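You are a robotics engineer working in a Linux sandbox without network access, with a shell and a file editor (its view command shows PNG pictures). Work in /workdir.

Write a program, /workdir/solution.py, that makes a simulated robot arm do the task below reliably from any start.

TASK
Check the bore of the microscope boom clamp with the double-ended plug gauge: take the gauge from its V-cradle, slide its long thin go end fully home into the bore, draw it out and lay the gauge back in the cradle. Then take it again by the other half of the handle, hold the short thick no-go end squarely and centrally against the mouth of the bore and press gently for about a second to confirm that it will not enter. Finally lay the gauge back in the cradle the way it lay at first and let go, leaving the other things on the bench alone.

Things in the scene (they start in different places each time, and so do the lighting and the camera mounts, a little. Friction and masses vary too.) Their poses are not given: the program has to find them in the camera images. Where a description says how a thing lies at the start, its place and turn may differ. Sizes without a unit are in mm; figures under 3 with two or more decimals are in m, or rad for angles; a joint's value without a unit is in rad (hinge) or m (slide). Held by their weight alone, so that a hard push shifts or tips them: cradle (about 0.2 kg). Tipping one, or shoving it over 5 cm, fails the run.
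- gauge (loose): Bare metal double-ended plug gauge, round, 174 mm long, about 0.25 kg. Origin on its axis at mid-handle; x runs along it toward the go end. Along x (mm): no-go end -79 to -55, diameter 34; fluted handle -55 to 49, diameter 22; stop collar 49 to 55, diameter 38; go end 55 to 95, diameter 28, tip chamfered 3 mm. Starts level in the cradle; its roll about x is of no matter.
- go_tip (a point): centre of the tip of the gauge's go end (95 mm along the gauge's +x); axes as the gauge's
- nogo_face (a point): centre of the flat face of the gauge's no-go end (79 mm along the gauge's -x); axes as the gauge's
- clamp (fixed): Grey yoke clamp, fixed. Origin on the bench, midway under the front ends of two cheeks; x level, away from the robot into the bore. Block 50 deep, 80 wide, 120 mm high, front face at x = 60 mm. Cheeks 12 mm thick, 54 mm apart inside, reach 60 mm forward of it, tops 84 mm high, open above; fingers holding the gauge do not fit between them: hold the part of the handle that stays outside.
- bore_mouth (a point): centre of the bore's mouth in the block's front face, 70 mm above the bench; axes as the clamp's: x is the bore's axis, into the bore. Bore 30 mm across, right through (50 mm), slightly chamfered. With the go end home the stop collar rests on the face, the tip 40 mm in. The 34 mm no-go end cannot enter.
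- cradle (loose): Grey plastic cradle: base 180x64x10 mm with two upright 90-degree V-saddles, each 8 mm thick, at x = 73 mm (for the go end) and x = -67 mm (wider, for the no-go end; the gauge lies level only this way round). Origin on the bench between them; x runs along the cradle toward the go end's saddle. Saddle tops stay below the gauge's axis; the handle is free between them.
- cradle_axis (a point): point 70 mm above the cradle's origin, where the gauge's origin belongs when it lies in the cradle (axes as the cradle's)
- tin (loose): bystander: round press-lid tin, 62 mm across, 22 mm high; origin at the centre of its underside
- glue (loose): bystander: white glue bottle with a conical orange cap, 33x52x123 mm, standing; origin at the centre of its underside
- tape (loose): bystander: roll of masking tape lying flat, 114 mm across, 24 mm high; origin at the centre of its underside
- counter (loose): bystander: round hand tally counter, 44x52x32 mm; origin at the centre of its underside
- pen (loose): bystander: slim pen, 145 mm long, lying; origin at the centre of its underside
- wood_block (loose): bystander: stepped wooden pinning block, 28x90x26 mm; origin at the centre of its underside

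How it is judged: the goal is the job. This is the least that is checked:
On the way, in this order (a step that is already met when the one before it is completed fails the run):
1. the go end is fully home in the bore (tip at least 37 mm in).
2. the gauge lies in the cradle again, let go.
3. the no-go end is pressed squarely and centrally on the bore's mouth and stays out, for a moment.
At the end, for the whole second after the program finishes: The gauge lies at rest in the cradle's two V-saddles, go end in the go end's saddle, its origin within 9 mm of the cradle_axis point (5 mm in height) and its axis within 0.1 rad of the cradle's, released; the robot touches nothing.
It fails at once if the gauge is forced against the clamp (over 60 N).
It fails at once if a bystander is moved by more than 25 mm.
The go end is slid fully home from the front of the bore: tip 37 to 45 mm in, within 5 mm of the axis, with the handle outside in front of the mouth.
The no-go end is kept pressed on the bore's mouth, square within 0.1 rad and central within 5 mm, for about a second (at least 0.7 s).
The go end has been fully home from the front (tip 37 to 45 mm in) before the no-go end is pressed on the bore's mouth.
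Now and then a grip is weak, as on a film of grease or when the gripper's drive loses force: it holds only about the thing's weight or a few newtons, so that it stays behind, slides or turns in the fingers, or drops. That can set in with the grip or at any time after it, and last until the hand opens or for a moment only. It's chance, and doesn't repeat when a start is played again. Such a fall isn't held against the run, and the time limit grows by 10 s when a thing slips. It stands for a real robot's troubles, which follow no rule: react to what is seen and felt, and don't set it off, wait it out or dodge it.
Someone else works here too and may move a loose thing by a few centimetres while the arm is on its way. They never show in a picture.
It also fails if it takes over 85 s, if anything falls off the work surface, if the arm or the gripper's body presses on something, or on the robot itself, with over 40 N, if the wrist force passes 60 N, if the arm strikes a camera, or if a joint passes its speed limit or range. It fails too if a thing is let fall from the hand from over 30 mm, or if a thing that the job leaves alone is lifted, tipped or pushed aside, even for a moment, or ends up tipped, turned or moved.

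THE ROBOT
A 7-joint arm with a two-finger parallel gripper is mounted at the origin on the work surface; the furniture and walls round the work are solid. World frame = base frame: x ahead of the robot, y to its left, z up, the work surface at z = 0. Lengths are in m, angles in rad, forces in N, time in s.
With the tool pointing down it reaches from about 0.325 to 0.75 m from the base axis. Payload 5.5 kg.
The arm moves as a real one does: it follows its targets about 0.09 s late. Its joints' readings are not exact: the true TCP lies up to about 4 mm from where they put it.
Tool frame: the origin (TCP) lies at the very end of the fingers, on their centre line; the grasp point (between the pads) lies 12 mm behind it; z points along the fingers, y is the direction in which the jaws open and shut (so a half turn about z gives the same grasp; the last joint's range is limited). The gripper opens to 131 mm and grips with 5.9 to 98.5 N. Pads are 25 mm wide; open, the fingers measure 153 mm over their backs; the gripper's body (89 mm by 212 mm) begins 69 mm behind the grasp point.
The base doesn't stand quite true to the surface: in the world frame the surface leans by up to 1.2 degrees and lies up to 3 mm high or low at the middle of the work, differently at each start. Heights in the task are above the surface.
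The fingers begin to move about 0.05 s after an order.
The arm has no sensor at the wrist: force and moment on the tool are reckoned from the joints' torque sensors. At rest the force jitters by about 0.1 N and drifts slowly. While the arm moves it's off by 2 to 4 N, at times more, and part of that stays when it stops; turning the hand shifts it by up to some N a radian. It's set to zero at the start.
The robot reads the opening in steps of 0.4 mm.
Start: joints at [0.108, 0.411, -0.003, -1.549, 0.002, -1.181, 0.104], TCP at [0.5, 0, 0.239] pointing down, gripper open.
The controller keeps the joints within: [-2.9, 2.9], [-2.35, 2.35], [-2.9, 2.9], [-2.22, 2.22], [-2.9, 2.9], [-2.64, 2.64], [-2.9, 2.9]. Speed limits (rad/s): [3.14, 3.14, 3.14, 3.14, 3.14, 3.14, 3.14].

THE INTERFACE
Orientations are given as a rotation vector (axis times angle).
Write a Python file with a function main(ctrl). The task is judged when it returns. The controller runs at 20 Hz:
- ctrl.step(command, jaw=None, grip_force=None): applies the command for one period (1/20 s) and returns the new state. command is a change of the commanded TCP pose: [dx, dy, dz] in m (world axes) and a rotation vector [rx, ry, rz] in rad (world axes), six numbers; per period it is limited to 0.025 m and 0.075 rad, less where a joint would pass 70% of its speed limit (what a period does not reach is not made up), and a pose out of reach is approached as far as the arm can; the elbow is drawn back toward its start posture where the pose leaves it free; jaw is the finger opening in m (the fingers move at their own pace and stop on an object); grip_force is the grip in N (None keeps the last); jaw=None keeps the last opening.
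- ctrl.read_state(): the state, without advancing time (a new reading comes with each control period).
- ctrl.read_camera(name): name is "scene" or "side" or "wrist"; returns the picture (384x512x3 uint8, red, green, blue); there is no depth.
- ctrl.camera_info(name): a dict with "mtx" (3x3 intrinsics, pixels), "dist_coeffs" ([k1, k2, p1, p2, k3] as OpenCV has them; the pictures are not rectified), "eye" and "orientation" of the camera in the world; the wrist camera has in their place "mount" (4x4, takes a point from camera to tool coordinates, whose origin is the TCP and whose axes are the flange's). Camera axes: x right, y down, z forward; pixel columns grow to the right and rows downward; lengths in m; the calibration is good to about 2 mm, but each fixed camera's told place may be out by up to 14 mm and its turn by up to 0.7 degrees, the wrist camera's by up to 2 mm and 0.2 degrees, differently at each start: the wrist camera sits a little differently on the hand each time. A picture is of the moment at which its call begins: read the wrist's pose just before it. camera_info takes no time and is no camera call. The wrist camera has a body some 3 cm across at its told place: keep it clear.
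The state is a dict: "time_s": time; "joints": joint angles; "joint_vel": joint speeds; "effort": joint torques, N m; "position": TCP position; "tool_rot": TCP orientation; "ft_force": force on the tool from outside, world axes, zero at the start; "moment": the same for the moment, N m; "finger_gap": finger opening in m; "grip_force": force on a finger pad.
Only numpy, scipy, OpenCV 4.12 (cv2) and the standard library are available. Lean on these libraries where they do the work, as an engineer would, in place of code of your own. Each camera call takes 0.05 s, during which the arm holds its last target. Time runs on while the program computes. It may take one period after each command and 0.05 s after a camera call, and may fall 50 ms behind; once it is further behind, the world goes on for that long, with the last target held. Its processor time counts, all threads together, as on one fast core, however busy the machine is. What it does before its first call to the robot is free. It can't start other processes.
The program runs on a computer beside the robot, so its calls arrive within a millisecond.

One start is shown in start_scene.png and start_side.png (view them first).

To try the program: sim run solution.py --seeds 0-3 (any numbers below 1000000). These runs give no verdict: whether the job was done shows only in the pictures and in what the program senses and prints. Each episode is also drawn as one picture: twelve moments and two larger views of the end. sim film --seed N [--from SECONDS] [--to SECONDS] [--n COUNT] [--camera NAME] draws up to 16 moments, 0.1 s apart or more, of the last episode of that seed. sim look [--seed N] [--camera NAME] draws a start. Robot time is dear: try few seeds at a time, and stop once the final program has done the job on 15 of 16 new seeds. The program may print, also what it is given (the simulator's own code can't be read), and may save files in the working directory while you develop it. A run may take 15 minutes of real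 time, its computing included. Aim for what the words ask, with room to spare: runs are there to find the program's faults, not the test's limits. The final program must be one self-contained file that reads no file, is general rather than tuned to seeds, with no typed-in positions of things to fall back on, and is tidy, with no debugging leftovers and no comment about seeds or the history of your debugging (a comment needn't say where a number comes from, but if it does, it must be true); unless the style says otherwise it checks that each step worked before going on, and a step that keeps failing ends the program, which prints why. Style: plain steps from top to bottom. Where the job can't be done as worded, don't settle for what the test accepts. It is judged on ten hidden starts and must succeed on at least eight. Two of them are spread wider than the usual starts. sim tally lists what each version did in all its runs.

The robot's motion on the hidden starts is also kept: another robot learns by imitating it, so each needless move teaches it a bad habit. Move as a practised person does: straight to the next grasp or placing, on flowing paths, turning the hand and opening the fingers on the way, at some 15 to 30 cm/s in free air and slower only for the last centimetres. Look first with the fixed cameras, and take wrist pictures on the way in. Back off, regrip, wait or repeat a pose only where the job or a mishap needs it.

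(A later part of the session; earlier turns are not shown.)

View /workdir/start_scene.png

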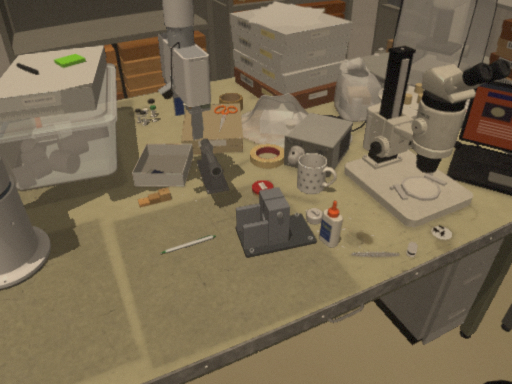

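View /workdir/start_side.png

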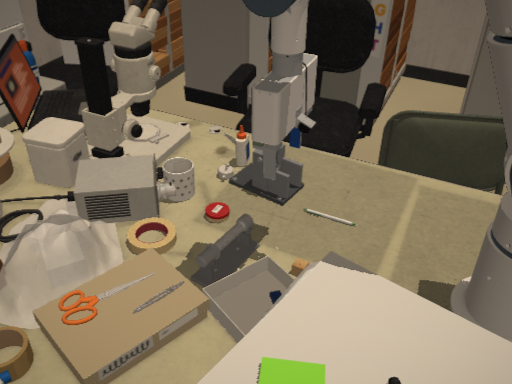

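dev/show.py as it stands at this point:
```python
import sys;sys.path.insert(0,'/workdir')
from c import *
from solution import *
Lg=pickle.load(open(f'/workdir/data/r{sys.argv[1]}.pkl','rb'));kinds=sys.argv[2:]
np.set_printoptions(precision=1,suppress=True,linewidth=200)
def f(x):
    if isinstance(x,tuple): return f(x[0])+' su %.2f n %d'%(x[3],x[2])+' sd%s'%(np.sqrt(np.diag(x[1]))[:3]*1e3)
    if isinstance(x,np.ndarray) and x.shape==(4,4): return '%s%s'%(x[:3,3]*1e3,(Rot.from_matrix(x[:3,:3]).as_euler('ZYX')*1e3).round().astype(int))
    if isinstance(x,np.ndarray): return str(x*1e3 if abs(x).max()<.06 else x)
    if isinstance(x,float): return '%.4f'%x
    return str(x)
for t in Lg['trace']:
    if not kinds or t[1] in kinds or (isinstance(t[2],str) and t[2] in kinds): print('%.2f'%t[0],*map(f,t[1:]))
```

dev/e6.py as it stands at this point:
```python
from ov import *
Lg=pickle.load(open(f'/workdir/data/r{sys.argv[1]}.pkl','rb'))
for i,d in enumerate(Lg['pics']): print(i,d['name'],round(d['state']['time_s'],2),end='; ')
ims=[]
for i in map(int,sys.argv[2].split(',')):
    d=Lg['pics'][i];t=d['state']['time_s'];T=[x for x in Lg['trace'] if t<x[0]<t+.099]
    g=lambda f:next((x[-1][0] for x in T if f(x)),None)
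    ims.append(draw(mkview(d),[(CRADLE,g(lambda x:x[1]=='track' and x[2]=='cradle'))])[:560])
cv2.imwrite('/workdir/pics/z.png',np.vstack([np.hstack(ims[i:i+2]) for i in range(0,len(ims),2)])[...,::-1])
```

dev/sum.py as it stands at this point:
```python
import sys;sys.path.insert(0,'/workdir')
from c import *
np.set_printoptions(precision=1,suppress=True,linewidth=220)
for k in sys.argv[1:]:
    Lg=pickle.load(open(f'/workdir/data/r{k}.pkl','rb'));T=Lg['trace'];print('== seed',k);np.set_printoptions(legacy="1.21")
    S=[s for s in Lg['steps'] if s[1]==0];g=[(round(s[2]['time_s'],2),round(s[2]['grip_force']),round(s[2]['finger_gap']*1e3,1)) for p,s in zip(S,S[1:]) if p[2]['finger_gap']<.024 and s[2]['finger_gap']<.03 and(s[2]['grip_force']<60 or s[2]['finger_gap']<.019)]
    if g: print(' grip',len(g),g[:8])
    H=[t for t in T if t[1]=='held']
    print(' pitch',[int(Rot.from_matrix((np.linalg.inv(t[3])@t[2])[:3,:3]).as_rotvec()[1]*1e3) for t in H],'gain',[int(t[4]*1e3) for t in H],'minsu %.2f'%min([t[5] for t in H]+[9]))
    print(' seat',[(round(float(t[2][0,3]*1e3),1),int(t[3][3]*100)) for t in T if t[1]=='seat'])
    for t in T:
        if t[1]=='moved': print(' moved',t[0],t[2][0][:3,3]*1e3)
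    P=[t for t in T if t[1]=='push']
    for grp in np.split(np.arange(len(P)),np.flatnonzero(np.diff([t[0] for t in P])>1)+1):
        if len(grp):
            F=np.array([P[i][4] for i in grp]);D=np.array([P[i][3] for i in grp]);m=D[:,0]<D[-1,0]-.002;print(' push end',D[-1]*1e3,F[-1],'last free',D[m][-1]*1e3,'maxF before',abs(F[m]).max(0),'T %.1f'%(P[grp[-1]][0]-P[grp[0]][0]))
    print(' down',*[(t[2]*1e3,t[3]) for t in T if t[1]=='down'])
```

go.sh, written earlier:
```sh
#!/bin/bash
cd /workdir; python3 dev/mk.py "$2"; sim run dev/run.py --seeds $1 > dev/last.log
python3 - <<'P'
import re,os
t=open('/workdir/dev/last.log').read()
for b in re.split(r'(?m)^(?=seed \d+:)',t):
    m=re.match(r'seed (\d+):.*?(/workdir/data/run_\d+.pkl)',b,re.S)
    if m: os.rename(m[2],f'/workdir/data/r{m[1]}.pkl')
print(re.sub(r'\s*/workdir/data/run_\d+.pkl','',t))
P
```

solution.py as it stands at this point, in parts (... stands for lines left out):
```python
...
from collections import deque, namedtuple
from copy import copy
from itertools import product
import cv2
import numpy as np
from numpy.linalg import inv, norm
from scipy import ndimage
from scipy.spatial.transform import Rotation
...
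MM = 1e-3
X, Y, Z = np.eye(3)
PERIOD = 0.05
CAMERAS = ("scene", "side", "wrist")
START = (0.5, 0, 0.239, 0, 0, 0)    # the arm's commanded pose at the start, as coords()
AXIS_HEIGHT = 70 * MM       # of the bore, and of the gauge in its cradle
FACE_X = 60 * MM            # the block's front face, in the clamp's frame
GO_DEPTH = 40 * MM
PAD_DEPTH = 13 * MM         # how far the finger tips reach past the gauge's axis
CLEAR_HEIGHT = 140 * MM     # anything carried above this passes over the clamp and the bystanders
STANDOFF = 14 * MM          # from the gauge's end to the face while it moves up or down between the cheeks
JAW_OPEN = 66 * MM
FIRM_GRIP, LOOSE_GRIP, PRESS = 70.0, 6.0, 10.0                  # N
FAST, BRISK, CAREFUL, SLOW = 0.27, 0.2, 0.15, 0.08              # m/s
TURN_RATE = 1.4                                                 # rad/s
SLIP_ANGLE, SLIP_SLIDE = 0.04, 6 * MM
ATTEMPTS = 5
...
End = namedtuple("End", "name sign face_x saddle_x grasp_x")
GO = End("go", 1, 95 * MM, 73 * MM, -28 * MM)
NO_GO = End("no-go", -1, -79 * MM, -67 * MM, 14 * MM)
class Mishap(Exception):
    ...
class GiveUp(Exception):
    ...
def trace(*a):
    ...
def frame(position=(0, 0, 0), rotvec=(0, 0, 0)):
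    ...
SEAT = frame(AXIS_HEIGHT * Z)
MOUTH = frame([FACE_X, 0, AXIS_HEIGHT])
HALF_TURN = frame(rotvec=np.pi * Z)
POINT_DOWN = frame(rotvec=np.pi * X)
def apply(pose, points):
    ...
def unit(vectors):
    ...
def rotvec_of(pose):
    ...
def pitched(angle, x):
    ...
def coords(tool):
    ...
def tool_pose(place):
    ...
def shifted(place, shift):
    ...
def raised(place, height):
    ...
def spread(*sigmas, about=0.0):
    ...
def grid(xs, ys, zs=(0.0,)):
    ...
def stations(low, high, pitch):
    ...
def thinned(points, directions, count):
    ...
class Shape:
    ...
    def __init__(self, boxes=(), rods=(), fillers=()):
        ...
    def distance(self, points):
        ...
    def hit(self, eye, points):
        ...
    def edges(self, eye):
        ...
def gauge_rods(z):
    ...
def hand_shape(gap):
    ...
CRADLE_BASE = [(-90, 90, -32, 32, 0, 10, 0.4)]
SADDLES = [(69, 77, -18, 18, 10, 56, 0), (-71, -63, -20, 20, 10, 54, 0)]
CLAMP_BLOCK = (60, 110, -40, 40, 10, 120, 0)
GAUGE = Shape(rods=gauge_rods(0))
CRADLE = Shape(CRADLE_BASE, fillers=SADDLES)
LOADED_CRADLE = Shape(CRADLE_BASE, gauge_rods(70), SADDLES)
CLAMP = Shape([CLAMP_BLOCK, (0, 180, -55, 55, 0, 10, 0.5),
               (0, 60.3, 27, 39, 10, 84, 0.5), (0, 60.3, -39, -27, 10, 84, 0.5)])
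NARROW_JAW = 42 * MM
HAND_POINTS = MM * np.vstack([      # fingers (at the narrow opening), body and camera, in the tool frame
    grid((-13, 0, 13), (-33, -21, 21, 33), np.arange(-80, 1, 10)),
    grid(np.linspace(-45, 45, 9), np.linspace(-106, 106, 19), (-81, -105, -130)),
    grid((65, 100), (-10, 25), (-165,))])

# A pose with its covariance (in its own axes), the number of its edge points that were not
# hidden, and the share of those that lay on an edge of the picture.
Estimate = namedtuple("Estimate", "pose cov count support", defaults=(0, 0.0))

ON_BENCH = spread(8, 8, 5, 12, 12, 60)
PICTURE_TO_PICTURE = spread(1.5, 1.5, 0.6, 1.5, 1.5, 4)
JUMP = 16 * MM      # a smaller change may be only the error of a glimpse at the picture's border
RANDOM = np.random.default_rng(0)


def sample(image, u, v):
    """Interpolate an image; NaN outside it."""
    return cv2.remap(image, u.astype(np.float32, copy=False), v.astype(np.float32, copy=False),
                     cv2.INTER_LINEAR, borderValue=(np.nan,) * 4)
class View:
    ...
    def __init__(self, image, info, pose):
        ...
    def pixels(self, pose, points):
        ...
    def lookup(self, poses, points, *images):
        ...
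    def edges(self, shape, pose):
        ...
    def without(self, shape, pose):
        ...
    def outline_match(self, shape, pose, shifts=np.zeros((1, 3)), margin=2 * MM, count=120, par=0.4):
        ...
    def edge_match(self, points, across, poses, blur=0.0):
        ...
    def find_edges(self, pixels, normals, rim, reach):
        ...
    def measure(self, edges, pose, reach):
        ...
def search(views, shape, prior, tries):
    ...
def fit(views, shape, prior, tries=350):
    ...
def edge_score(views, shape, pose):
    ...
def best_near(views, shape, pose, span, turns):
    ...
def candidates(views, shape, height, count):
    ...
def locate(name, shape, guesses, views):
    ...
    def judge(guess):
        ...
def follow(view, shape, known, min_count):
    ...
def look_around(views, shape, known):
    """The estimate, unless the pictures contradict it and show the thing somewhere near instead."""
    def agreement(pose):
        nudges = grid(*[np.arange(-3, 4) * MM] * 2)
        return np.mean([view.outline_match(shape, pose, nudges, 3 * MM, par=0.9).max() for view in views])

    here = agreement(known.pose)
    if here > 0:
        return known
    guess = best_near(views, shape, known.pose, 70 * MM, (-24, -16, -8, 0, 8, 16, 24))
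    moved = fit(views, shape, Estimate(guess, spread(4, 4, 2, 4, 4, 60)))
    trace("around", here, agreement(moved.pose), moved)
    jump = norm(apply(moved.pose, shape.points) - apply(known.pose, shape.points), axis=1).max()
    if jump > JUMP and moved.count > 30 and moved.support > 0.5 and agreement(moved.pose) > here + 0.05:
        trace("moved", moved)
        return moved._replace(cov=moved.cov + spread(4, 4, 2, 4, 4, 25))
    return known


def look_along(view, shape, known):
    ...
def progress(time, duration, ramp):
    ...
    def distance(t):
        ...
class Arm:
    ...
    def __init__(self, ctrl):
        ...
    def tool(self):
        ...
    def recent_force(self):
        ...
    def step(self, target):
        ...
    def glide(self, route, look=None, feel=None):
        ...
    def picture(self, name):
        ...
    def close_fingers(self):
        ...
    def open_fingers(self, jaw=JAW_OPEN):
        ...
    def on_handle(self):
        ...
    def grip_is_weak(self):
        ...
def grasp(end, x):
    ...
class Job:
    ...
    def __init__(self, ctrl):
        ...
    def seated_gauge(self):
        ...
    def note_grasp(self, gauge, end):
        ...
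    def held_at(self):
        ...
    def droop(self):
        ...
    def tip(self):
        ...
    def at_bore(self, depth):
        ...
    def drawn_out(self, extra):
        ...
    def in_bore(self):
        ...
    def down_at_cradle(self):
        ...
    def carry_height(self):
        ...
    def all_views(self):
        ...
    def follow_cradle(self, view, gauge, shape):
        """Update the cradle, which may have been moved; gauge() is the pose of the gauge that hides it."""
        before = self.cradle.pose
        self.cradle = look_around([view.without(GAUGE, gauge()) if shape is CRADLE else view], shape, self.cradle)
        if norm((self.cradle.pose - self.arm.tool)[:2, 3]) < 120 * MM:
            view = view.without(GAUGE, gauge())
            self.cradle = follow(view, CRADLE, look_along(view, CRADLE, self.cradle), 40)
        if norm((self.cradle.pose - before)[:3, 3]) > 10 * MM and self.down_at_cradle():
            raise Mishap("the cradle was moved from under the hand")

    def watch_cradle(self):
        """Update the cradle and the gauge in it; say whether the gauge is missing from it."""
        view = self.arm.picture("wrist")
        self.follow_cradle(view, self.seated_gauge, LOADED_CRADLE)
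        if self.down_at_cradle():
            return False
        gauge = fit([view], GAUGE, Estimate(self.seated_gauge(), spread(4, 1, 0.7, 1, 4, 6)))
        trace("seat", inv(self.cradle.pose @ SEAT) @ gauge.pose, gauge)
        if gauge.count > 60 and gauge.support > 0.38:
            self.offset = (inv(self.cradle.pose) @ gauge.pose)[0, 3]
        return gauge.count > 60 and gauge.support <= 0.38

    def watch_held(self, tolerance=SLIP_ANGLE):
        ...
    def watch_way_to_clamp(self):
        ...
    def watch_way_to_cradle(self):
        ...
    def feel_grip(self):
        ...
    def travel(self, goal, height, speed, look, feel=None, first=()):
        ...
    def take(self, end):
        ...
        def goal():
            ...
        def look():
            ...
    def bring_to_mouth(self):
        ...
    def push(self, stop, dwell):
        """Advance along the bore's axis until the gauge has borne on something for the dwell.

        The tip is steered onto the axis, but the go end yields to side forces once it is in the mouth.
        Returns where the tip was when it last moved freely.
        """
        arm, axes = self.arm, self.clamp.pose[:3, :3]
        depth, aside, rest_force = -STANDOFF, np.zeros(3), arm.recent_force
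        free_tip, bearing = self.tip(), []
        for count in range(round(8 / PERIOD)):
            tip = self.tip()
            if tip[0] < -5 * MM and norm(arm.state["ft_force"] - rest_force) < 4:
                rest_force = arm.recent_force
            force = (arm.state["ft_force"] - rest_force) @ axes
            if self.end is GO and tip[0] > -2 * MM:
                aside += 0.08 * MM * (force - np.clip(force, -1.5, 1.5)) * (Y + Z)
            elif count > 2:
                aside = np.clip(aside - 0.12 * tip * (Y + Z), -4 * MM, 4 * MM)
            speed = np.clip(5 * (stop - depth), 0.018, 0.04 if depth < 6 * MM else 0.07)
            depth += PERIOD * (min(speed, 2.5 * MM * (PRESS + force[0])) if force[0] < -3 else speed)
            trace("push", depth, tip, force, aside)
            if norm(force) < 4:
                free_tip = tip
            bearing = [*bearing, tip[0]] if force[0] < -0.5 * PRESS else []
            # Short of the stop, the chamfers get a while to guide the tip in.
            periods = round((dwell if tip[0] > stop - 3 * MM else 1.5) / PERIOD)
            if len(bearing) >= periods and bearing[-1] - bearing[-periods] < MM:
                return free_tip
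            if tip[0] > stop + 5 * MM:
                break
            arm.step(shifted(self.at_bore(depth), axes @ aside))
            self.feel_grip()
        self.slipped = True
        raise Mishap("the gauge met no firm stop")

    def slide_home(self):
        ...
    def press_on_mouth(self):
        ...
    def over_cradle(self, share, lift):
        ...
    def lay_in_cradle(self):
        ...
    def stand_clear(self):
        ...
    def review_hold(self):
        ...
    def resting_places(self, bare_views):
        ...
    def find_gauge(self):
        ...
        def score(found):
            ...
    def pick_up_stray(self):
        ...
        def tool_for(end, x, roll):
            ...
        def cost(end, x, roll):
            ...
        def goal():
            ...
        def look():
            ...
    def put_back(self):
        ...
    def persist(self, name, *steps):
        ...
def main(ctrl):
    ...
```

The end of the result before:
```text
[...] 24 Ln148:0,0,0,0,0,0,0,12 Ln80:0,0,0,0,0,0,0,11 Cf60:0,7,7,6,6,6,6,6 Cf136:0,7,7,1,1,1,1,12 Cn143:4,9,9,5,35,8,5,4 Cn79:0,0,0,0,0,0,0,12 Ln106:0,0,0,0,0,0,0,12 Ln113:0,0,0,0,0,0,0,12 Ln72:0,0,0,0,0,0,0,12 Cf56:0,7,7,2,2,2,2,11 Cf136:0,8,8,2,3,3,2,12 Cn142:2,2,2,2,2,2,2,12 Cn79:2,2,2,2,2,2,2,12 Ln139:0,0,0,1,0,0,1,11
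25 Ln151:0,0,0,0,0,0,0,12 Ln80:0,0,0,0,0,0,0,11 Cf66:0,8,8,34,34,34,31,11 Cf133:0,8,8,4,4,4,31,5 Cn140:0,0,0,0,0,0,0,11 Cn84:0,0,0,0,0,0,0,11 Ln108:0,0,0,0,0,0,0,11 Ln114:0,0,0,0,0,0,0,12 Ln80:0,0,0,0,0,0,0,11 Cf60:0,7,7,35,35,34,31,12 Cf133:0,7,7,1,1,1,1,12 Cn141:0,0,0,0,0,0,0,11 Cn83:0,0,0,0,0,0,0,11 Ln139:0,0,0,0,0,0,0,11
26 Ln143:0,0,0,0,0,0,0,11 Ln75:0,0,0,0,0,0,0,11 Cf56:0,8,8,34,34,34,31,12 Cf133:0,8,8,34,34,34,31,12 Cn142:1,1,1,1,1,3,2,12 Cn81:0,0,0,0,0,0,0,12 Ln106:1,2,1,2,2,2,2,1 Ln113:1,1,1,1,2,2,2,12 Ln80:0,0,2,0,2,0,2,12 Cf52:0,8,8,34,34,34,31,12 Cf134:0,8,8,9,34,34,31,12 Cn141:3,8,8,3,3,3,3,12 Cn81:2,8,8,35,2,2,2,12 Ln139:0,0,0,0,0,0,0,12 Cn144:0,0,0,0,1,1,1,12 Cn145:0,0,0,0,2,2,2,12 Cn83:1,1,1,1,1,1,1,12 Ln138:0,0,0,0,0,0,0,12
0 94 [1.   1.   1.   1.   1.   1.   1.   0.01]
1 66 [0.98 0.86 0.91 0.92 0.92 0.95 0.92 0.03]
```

```bash
cd /workdir && python3 - <<'E'
s=open('solution.py').read()
s=s.replace('''    jump = norm(apply(moved.pose, shape.points) - apply(known.pose, shape.points), axis=1).max()
    if jump > JUMP and moved''','    if moved')
s=s.replace("JUMP = 16 * MM      # a smaller change may be only the error of a glimpse at the picture's border\n","")
old=s[s.index("        before = self.cradle.pose\n"):s.index("    def watch_cradle")]
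new='''        before = self.cradle.pose
        found = look_around([view.without(GAUGE, gauge()) if shape is CRADLE else view], shape, self.cradle)
        if norm((found.pose - self.arm.tool)[:2, 3]) > 120 * MM:
            if norm((found.pose - before)[:3, 3]) > 16 * MM:    # a glimpse at the picture's border is only rough
                self.cradle = found
            return
        self.cradle = found
        view = view.without(GAUGE, gauge())
        self.cradle = follow(view, CRADLE, look_along(view, CRADLE, found), 40)
        if norm((self.cradle.pose - before)[:3, 3]) > 10 * MM and self.down_at_cradle():
            raise Mishap("the cradle was moved from under the hand")

'''
s=s.replace(old,new)
open('solution.py','w').write(s)
E
cd dev; python3 e7.py 2 3 6 7 11 12 13 14 21 22 23 24 25 26 | tr ' ' '\n' | grep -v '^Cf' | grep -E '^[0-9.\[]|[:,]([5-9]|[0-9][0-9])' | tr '\n' ' '; echo; python3 show.py 11 cradle held down seat| tail -8;  python3 e6.py 11 $(python3 -c "
import pickle;n=len(pickle.load(open('/workdir/data/r11.pkl','rb'))['pics']);print(f'{n-3},{n-2}')")
```

View /workdir/pics/z.png

```text
2 3 Cn143:0,8,3,4,3,2,31,2 6 7 Cn145:0,8,2,2,2,2,2,2 11 Cn138:1,8,6,4,6,6,6,6 Cn58:6,6,6,6,6,6,6,6 12 13 14 21 22 Cn145:1,8,5,5,5,4,4,5 Cn143:0,8,7,5,5,3,5,5 23 24 Cn143:4,9,9,5,35,8,5,7 25 26 Cn141:3,8,3,3,3,3,3,3 Cn81:2,8,8,35,2,2,2,2 0 94 [1. 1. 1. 1. 1. 1. 1. 1.] 1 66 [0.98 0.86 0.91 0.92 0.92 0.95 0.92 0.92] 
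22.12 held [ 15.1   0.7 -15.7][3134   -8 3140] [ 14.9   0.7 -15.5][3134   -1 3140] 0.00016058981 0.9853 0.13649589 [ 414.2 -106.1  148. ][-3009     8    10] su 0.99 n 68 sd[0.3 0.2 0.5]
22.12 track cradle [ 561.3 -335.6   -4.8][1610   -4   -6] su 0.91 n 85 sd[0.6 0.2 0.9]
23.42 held [ 15.1   0.8 -15.7][3135   -6 3140] [ 15.    0.7 -15.6][3134   -1 3140] 0.0005908087 0.6765 0.07574757 [ 554.9 -330.   153.7][1661    4   -6] su 0.69 n 68 sd[0.3 0.3 0.5]
23.42 track cradle [ 560.  -335.7   -4.6][1607   -4   -5] su 0.66 n 74 sd[1.5 0.2 0.9]
24.07 track cradle [ 560.2 -335.9   -4.6][1610   -4   -6] su 0.74 n 74 sd[1.3 0.2 0.7]
24.42 down [ 0.4  0.5 -0.6] [ 1.   1.6 12.8]
25.47 track cradle [ 558.1 -331.2   -4.1][1605   -5   -5] su 0.91 n 101 sd[0.8 0.2 0.8]
25.47 seat [-4.9 -0.1  0.1][-1  0  0] [ 558.  -336.5   66. ][1604   -5   -5] su 0.76 n 170 sd[0.2 0.2 0.6]
0 scene 0.0; 1 side 0.05; 2 wrist 0.1; 3 wrist 2.42; 4 wrist 3.12; 5 wrist 3.62; 6 wrist 4.42; 7 wrist 5.67; 8 wrist 6.37; 9 wrist 9.22; 10 wrist 9.72; 11 wrist 10.97; 12 wrist 11.62; 13 wrist 12.97; 14 wrist 15.27; 15 wrist 15.72; 16 wrist 16.22; 17 wrist 16.97; 18 wrist 18.27; 19 wrist 18.97; 20 wrist 20.92; 21 wrist 21.52; 22 wrist 22.07; 23 wrist 23.37; 24 wrist 24.02; 25 wrist 25.42;
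```

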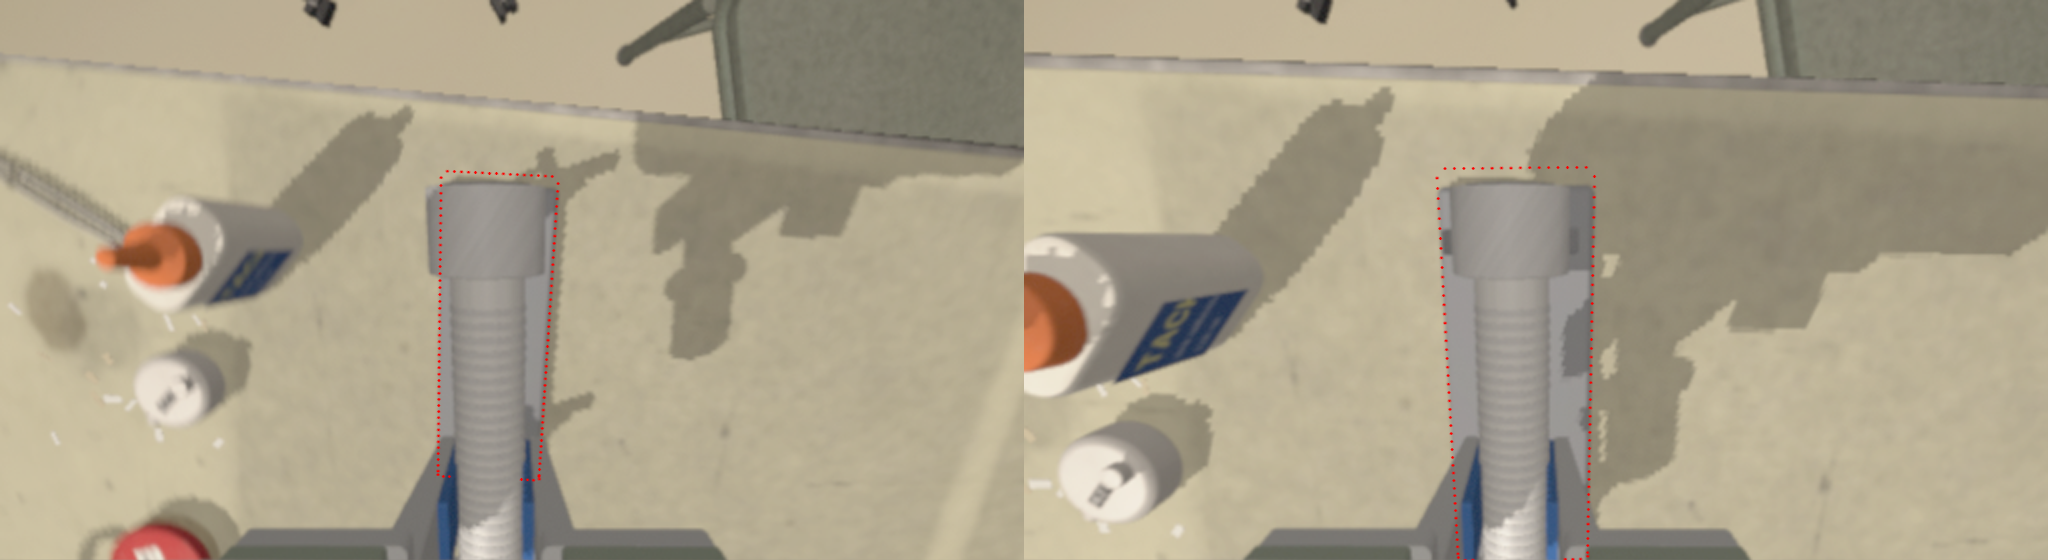

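```bash
cd /workdir/dev; python3 - <<'E'
import pickle,numpy as np
np.set_printoptions(precision=1,suppress=True,linewidth=200)
for k in (26,25):
  L=pickle.load(open(f'/workdir/data/r{k}.pkl','rb'))
  for t in L['trace']:
    if t[1]=='push' and t[0]>15: print('%.2f %.1f'%(t[0],t[2]*1e3),t[3]*1e3,t[4],t[5]*1e3)
E
```

```text
19.67 -12.0 [-14.   -0.2  -0.3] [-0.1  0.1 -0.5] [0. 0. 0.]
19.72 -10.0 [-13.8  -0.3  -0.6] [0.5 0.2 0.4] [0. 0. 0.]
19.77 -8.0 [-14.   -0.4  -0.9] [-0.8 -0.1  0.8] [0. 0. 0.]
19.82 -6.0 [-12.9  -0.1  -1.3] [-0.7 -0.8 -0.5] [0.  0.  0.2]
19.87 -4.5 [-10.5   1.   -0.9] [-0.1 -0.4 -0.8] [ 0.  -0.1  0.3]
19.92 -3.4 [-8.1  2.2 -0.5] [ 0.5  0.6 -0.2] [ 0.  -0.4  0.3]
19.97 -2.5 [-5.9  2.2 -0.3] [0.5 0.7 0.1] [ 0.  -0.6  0.4]
20.02 -1.6 [-4.4  1.3 -0.3] [ 0.6 -0.1  0. ] [ 0.  -0.8  0.4]
20.07 -0.7 [-3.5  0.8 -0.4] [ 0.6  0.4 -0.1] [ 0.  -0.9  0.4]
20.12 0.2 [-2.7  0.6 -0.5] [ 0.3  0.9 -0.1] [ 0.  -0.9  0.5]
20.17 1.1 [-1.8  0.3 -0.4] [ 0.8  0.8 -0. ] [ 0.  -1.   0.5]
20.22 2.0 [-0.7  0.2 -0.3] [ 0.4  0.8 -0.1] [ 0.  -1.   0.6]
20.27 2.9 [ 0.2 -0.1 -0.1] [ 0.2  1.2 -0.1] [ 0.  -1.   0.6]
20.32 3.8 [ 0.2 -0.6 -0.5] [-3.1  1.1  0.2] [ 0.  -0.9  0.7]
20.37 4.3 [ 0.3 -0.7 -0.9] [-5.6  1.7  0.7] [ 0.  -0.8  0.8]
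20.42 4.5 [ 0.3 -0.8 -1.3] [-8.3  1.7  1.4] [ 0.  -0.8  0.9]
20.47 4.6 [ 0.3 -0.9 -1.6] [-9.6  1.7  1.5] [ 0.  -0.6  1.1]
20.52 4.6 [ 0.3 -1.  -1.8] [-10.3   1.8   1.7] [ 0.  -0.5  1.3]
20.57 4.5 [ 0.3 -1.  -1.8] [-10.7   2.6   1.4] [ 0.  -0.4  1.6]
20.62 4.4 [ 0.3 -1.1 -1.7] [-10.9   3.3   0.5] [ 0.  -0.3  1.8]
20.67 4.2 [ 0.3 -1.1 -1.6] [-10.9   3.6   0. ] [ 0.  -0.1  2. ]
20.72 4.2 [ 0.3 -1.6 -1.5] [-10.3   3.2  -0.2] [0.  0.1 2.1]
20.77 4.2 [ 0.3 -2.2 -1.4] [-10.    2.9  -0.8] [0.  0.3 2.3]
20.82 4.3 [ 0.3 -2.7 -1.3] [-9.5  2.8 -1.1] [0.  0.6 2.5]
20.87 4.3 [ 0.3 -2.9 -1.2] [-9.5  2.6 -1.5] [0.  1.  2.6]
20.92 4.4 [ 0.3 -2.8 -1. ] [-9.5  2.1 -2.2] [0.  1.3 2.7]
20.97 4.5 [ 0.3 -2.7 -0.8] [-9.5  1.3 -2.6] [0.  1.6 2.8]
21.02 4.5 [ 0.3 -2.6 -0.6] [-9.8  0.5 -2.9] [0.  2.  2.9]
21.07 4.5 [ 0.3 -2.5 -0.4] [-10.1   0.2  -2.7] [0.  2.3 2.9]
21.12 4.5 [ 0.3 -2.5 -0.4] [-9.7 -0.2 -2.7] [0.  2.6 3. ]
21.17 4.6 [ 0.3 -2.4 -0.5] [-9.6 -0.4 -2.8] [0.  2.9 3. ]
21.22 4.6 [ 0.3 -2.3 -0.4] [-9.8 -0.9 -2.7] [0.  3.1 3.1]
21.27 4.6 [ 0.3 -2.2 -0.4] [-9.6 -1.4 -2.7] [0.  3.4 3.1]
21.32 4.6 [ 0.3 -2.1 -0.3] [-9.8 -1.6 -2.7] [0.  3.7 3.2]
21.37 4.6 [ 0.3 -2.  -0.3] [-10.1  -2.2  -2.5] [0.  3.9 3.2]
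21.42 4.6 [ 0.3 -1.9 -0.3] [-10.   -2.5  -2.4] [0.  4.  3.3]
19.02 -12.0 [-13.4   0.1   0.5] [ 0.2  0.  -0.2] [0. 0. 0.]
19.07 -10.0 [-14.    0.1  -0.1] [ 0.1 -0.1  0.6] [0. 0. 0.]
19.12 -8.0 [-14.6  -0.1  -0.7] [-1.2 -0.1  0.6] [0. 0. 0.]
19.18 -6.0 [-13.   -0.2  -0.9] [-0.8  0.   0.4] [0.  0.  0.1]
19.23 -4.5 [-9.8  0.1 -0.4] [-0.1 -0.4  0.1] [0.  0.  0.2]
19.27 -3.4 [-7.2  0.4 -0.2] [-0.1  0.2 -0.1] [ 0.  -0.   0.2]
19.32 -2.5 [-5.2  0.5 -0.3] [ 0.3 -0.3 -0.1] [ 0.  -0.1  0.2]
19.38 -1.6 [-3.9  0.3 -0.4] [-0.  -0.  -0.6] [ 0.  -0.1  0.3]
19.43 -0.7 [-3.1 -0.1 -0.5] [-0.7 -0.1 -0.8] [ 0.  -0.1  0.3]
19.48 0.2 [-2.4 -0.3 -0.5] [-0.7 -0.2 -0.8] [ 0.  -0.1  0.4]
19.52 1.1 [-1.5 -0.3 -0.4] [-0.7  0.3 -0.8] [ 0.  -0.   0.4]
19.57 2.0 [-0.5 -0.2 -0.3] [-0.6  0.  -1.3] [ 0.  -0.   0.5]
19.62 2.9 [ 0.2 -0.1 -0.2] [-3.1  0.1 -0.1] [ 0.  -0.   0.5]
19.68 3.6 [ 0.3 -0.2 -0.5] [-4.5  0.4 -0.3] [0.  0.  0.6]
19.73 4.0 [ 0.3 -0.3 -0.9] [-6.4  0.8 -0.2] [0.  0.  0.7]
19.77 4.2 [ 0.3 -0.3 -1.2] [-8.5  1.1  0.1] [0.  0.1 0.8]
19.82 4.3 [ 0.3 -0.4 -1.4] [-9.5  1.5  0.2] [0.  0.1 1. ]
19.88 4.3 [ 0.3 -0.4 -1.5] [-10.1   1.6   0.3] [0.  0.2 1.1]
19.93 4.3 [ 0.3 -0.4 -1.4] [-9.9  1.3 -0. ] [0.  0.2 1.3]
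19.98 4.3 [ 0.3 -0.4 -1.3] [-10.    1.   -0.9] [0.  0.3 1.5]
20.02 4.3 [ 0.3 -0.3 -1.1] [-9.7  1.  -1.6] [0.  0.3 1.6]
20.07 4.4 [ 0.3 -0.3 -0.9] [-9.1  1.  -2. ] [0.  0.3 1.7]
20.12 4.5 [ 0.2 -0.3 -0.8] [-9.   0.8 -2.4] [0.  0.4 1.8]
20.18 4.7 [ 0.2 -0.3 -0.7] [-9.1  0.4 -2.8] [0.  0.4 1.9]
20.23 4.8 [ 0.2 -0.3 -0.7] [-9.1  0.6 -3. ] [0.  0.4 2. ]
20.27 4.9 [ 0.2 -0.3 -0.7] [-9.3  0.5 -3.1] [0.  0.5 2.1]
20.32 4.9 [ 0.2 -0.3 -0.6] [-9.5  0.4 -3.1] [0.  0.5 2.1]
20.38 4.9 [ 0.2 -0.3 -0.6] [-9.8  0.4 -3.3] [0.  0.5 2.2]
20.43 5.0 [ 0.2 -0.2 -0.6] [-9.8  0.3 -3.3] [0.  0.6 2.3]
20.48 5.0 [ 0.2 -0.3 -0.5] [-9.7  0.3 -3.3] [0.  0.6 2.3]
20.52 5.0 [ 0.2 -0.2 -0.5] [-9.7  0.4 -3.2] [0.  0.6 2.4]
20.57 5.1 [ 0.2 -0.2 -0.4] [-9.7  0.5 -3.4] [0.  0.6 2.4]
20.62 5.1 [ 0.2 -0.2 -0.4] [-9.7  0.2 -3.6] [0.  0.7 2.5]
20.68 5.1 [ 0.2 -0.2 -0.3] [-9.9  0.1 -3.3] [0.  0.7 2.5]
20.73 5.1 [ 0.2 -0.2 -0.3] [-9.9  0.  -3.3] [0.  0.7 2.6]
20.77 5.1 [ 0.2 -0.1 -0.3] [-9.9  0.  -3.3] [0.  0.7 2.6]
```

```bash
cd /workdir && python3 - <<'E'
s=open('solution.py').read()
s=s.replace('''                aside = np.clip(aside - 0.12 * tip * (Y + Z), -4 * MM, 4 * MM)
''','''                relief = 0.15 * MM * force * (force[0] < -3)    # or the pressed face would creep sideways
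                aside = np.clip(aside + (relief - 0.12 * tip) * (Y + Z), -6 * MM, 6 * MM)
''')
open('solution.py','w').write(s)
E
dev/go.sh 26-29; cd dev; python3 sum.py 26 27 28 29; for k in 26 27 28 29; do python3 show.py $k slid; done
```

```text
seed 26: ran (31.21 s, 0.86 s of it while the program computed)
  peaks (forces smoothed over 0.04 s; joint_speed as a share of its limit): {'wrist_N': 15.83, 'joint_speed': 0.56}
  printed:
    during the go check: the gauge moved in the fingers
    go end home, 40.4 mm in
    no-go end stays out, 1.1 mm off centre
    done: the gauge lies in its cradle
seed 27: ran (25.98 s, 0.68 s of it while the program computed)
  peaks (forces smoothed over 0.04 s; joint_speed as a share of its limit): {'wrist_N': 12.28, 'joint_speed': 0.54}
  printed:
    go end home, 40.1 mm in
    no-go end stays out, 1.2 mm off centre
    done: the gauge lies in its cradle
seed 28: ran (25.65 s, 0.65 s of it while the program computed)
  peaks (forces smoothed over 0.04 s; joint_speed as a share of its limit): {'wrist_N': 11.82, 'joint_speed': 0.49}
  printed:
    go end home, 39.9 mm in
    no-go end stays out, 1.6 mm off centre
    done: the gauge lies in its cradle
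seed 29: ran (34.61 s, 0.81 s of it while the program computed)
  peaks (forces smoothed over 0.04 s; joint_speed as a share of its limit): {'wrist_N': 11.45, 'joint_speed': 0.57}
  printed:
    during the go check: the grip gave way
    go end home, 40.1 mm in
    during the no-go check: the grip gave way
    no-go end stays out, 0.8 mm off centre
    done: the gauge lies in its cradle
seed 26 drawn, picture: /workdir/pics/film_59_26.png
seed 27 drawn, picture: /workdir/pics/film_59_27.png
seed 28 drawn, picture: /workdir/pics/film_59_28.png
seed 29 drawn, picture: /workdir/pics/film_59_29.png
4 run

== seed 26
 grip 22 [(5.71, 6, 21.8), (5.76, 6, 21.8), (5.81, 6, 21.8), (5.86, 6, 21.8), (5.91, 6, 21.8), (5.96, 6, 21.8), (6.01, 6, 21.8), (6.06, 6, 21.8)]
 pitch [90, 5, 2, 3, 3, 2, 5, 18, 6, -2, -4, -2, 10, 6] gain [79, 8, 0, 9, 10, 11, 10, 2, 0, 0, 0, 0, 0, 0] minsu 0.30
 seat [(-0.8, 43), (-0.8, 44), (-0.0, 55), (-0.1, 67)]
 moved 26.4083 [ 551.8 -268.1   -2.6]
 push end [40.4  0.2 -1.9] [-10.9  -0.1   6.1] last free [38.2  0.3 -0.2] maxF before [4.8 1.9 3. ] T 1.6
 push end [ 0.2 -1.  -0.4] [-10.5  -0.7  -0.4] last free [-2.6  0.1 -0.5] maxF before [0.7 0.5 0.7] T 1.8
 down (array([ 0.1, -0.4, -2.7]), array([0.8, 1.7, 9.5])) (array([-0.1, -0.1,  0.3]), array([1.2, 0.5, 3.7])) (array([-0.1, -0.4, -0.3]), array([0.7, 2.2, 9.7]))
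== seed 27
 pitch [4, -8, -13, -12, -6, 4, -6, -4, -9, -2, -6, -7, -25] gain [9, 3, 7, 8, 1, 5, -1, 2, 0, 0, 0, 0, -1] minsu 0.56
 seat [(-1.4, 64), (0.1, 64), (1.1, 65), (-0.4, 71)]
 push end [40.1 -0.2 -2. ] [-9.5  1.1  1.8] last free [37.9 -0.2 -0.4] maxF before [1.5 1.2 1.2] T 1.5
 push end [ 0.1 -0.1 -1.2] [-10.4  -0.2  -0. ] last free [-2.4 -0.  -0.5] maxF before [1.3 0.6 0.6] T 1.7
 down (array([ 0.3,  1.1, -0.1]), array([-1.5,  1.1,  9.6])) (array([ 0. ,  0.4, -0.9]), array([-1.1,  3.1, 13.2]))
== seed 28
 pitch [17, -24, 12, 2, 7, 13, 3, 49, -17, -14, -17, -16, -18] gain [0, -4, 3, 0, 0, 0, 0, 10, 0, 0, 0, 2, -1] minsu 0.66
 seat [(-2.7, 77), (0.3, 71), (-1.2, 64)]
 push end [39.9 -0.1 -1.5] [-9.2  0.9  3.4] last free [37.2 -0.  -0.1] maxF before [11.5  0.9  4.2] T 1.6
 push end [-0.1 -0.5 -1.6] [-10.7  -0.3   1.3] last free [-2.2  0.3 -0.6] maxF before [1.3 0.7 0.8] T 1.8
 down (array([-0.4,  0.2, -0. ]), array([ 0.7, -1.2,  3.6])) (array([-0.4, -0.5, -0.3]), array([0.9, 0.3, 9.7]))
== seed 29
 grip 42 [(5.38, 25, 21.4), (7.96, 6, 21.8), (8.01, 6, 21.8), (8.06, 6, 21.8), (8.11, 6, 21.8), (8.16, 6, 21.8), (8.21, 6, 21.8), (8.26, 6, 21.8)]
 pitch [8, -4, 1, 2, 8, 0, -9, -1, 2, 8, 91, 8, 0, -1, -5, -5, -2] gain [9, 0, 0, 0, 0, 0, 0, -3, 0, 0, 6, 0, 0, 0, 0, 0, 0] minsu 0.71
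 seat [(-2.1, 67), (0.1, 63), (0.7, 75), (-0.6, 68)]
 push end [40.1 -0.1 -1.4] [-9.7  0.2  1.3] last free [38.1  0.  -0.1] maxF before [11.   1.5  4.4] T 1.6
 push end [-0.1 -0.1  0.8] [-10.   -0.1   0.7] last free [-2.5  1.  -0.4] maxF before [1.1 0.9 1. ] T 1.8
 down (array([-0. , -0.1, -1.7]), array([0.5, 0.5, 6.3])) (array([0.6, 0.7, 0.1]), array([-2.4,  1.9,  7.8])) (array([0. , 0.4, 1.1]), array([-0.8,  0.6,  5.4])) (array([ 0.1, -0.1,  0.3]), array([ 0.3,  1.5, 11.6]))
2.28 slid 0.0060
14.10 slid -0.0050
```

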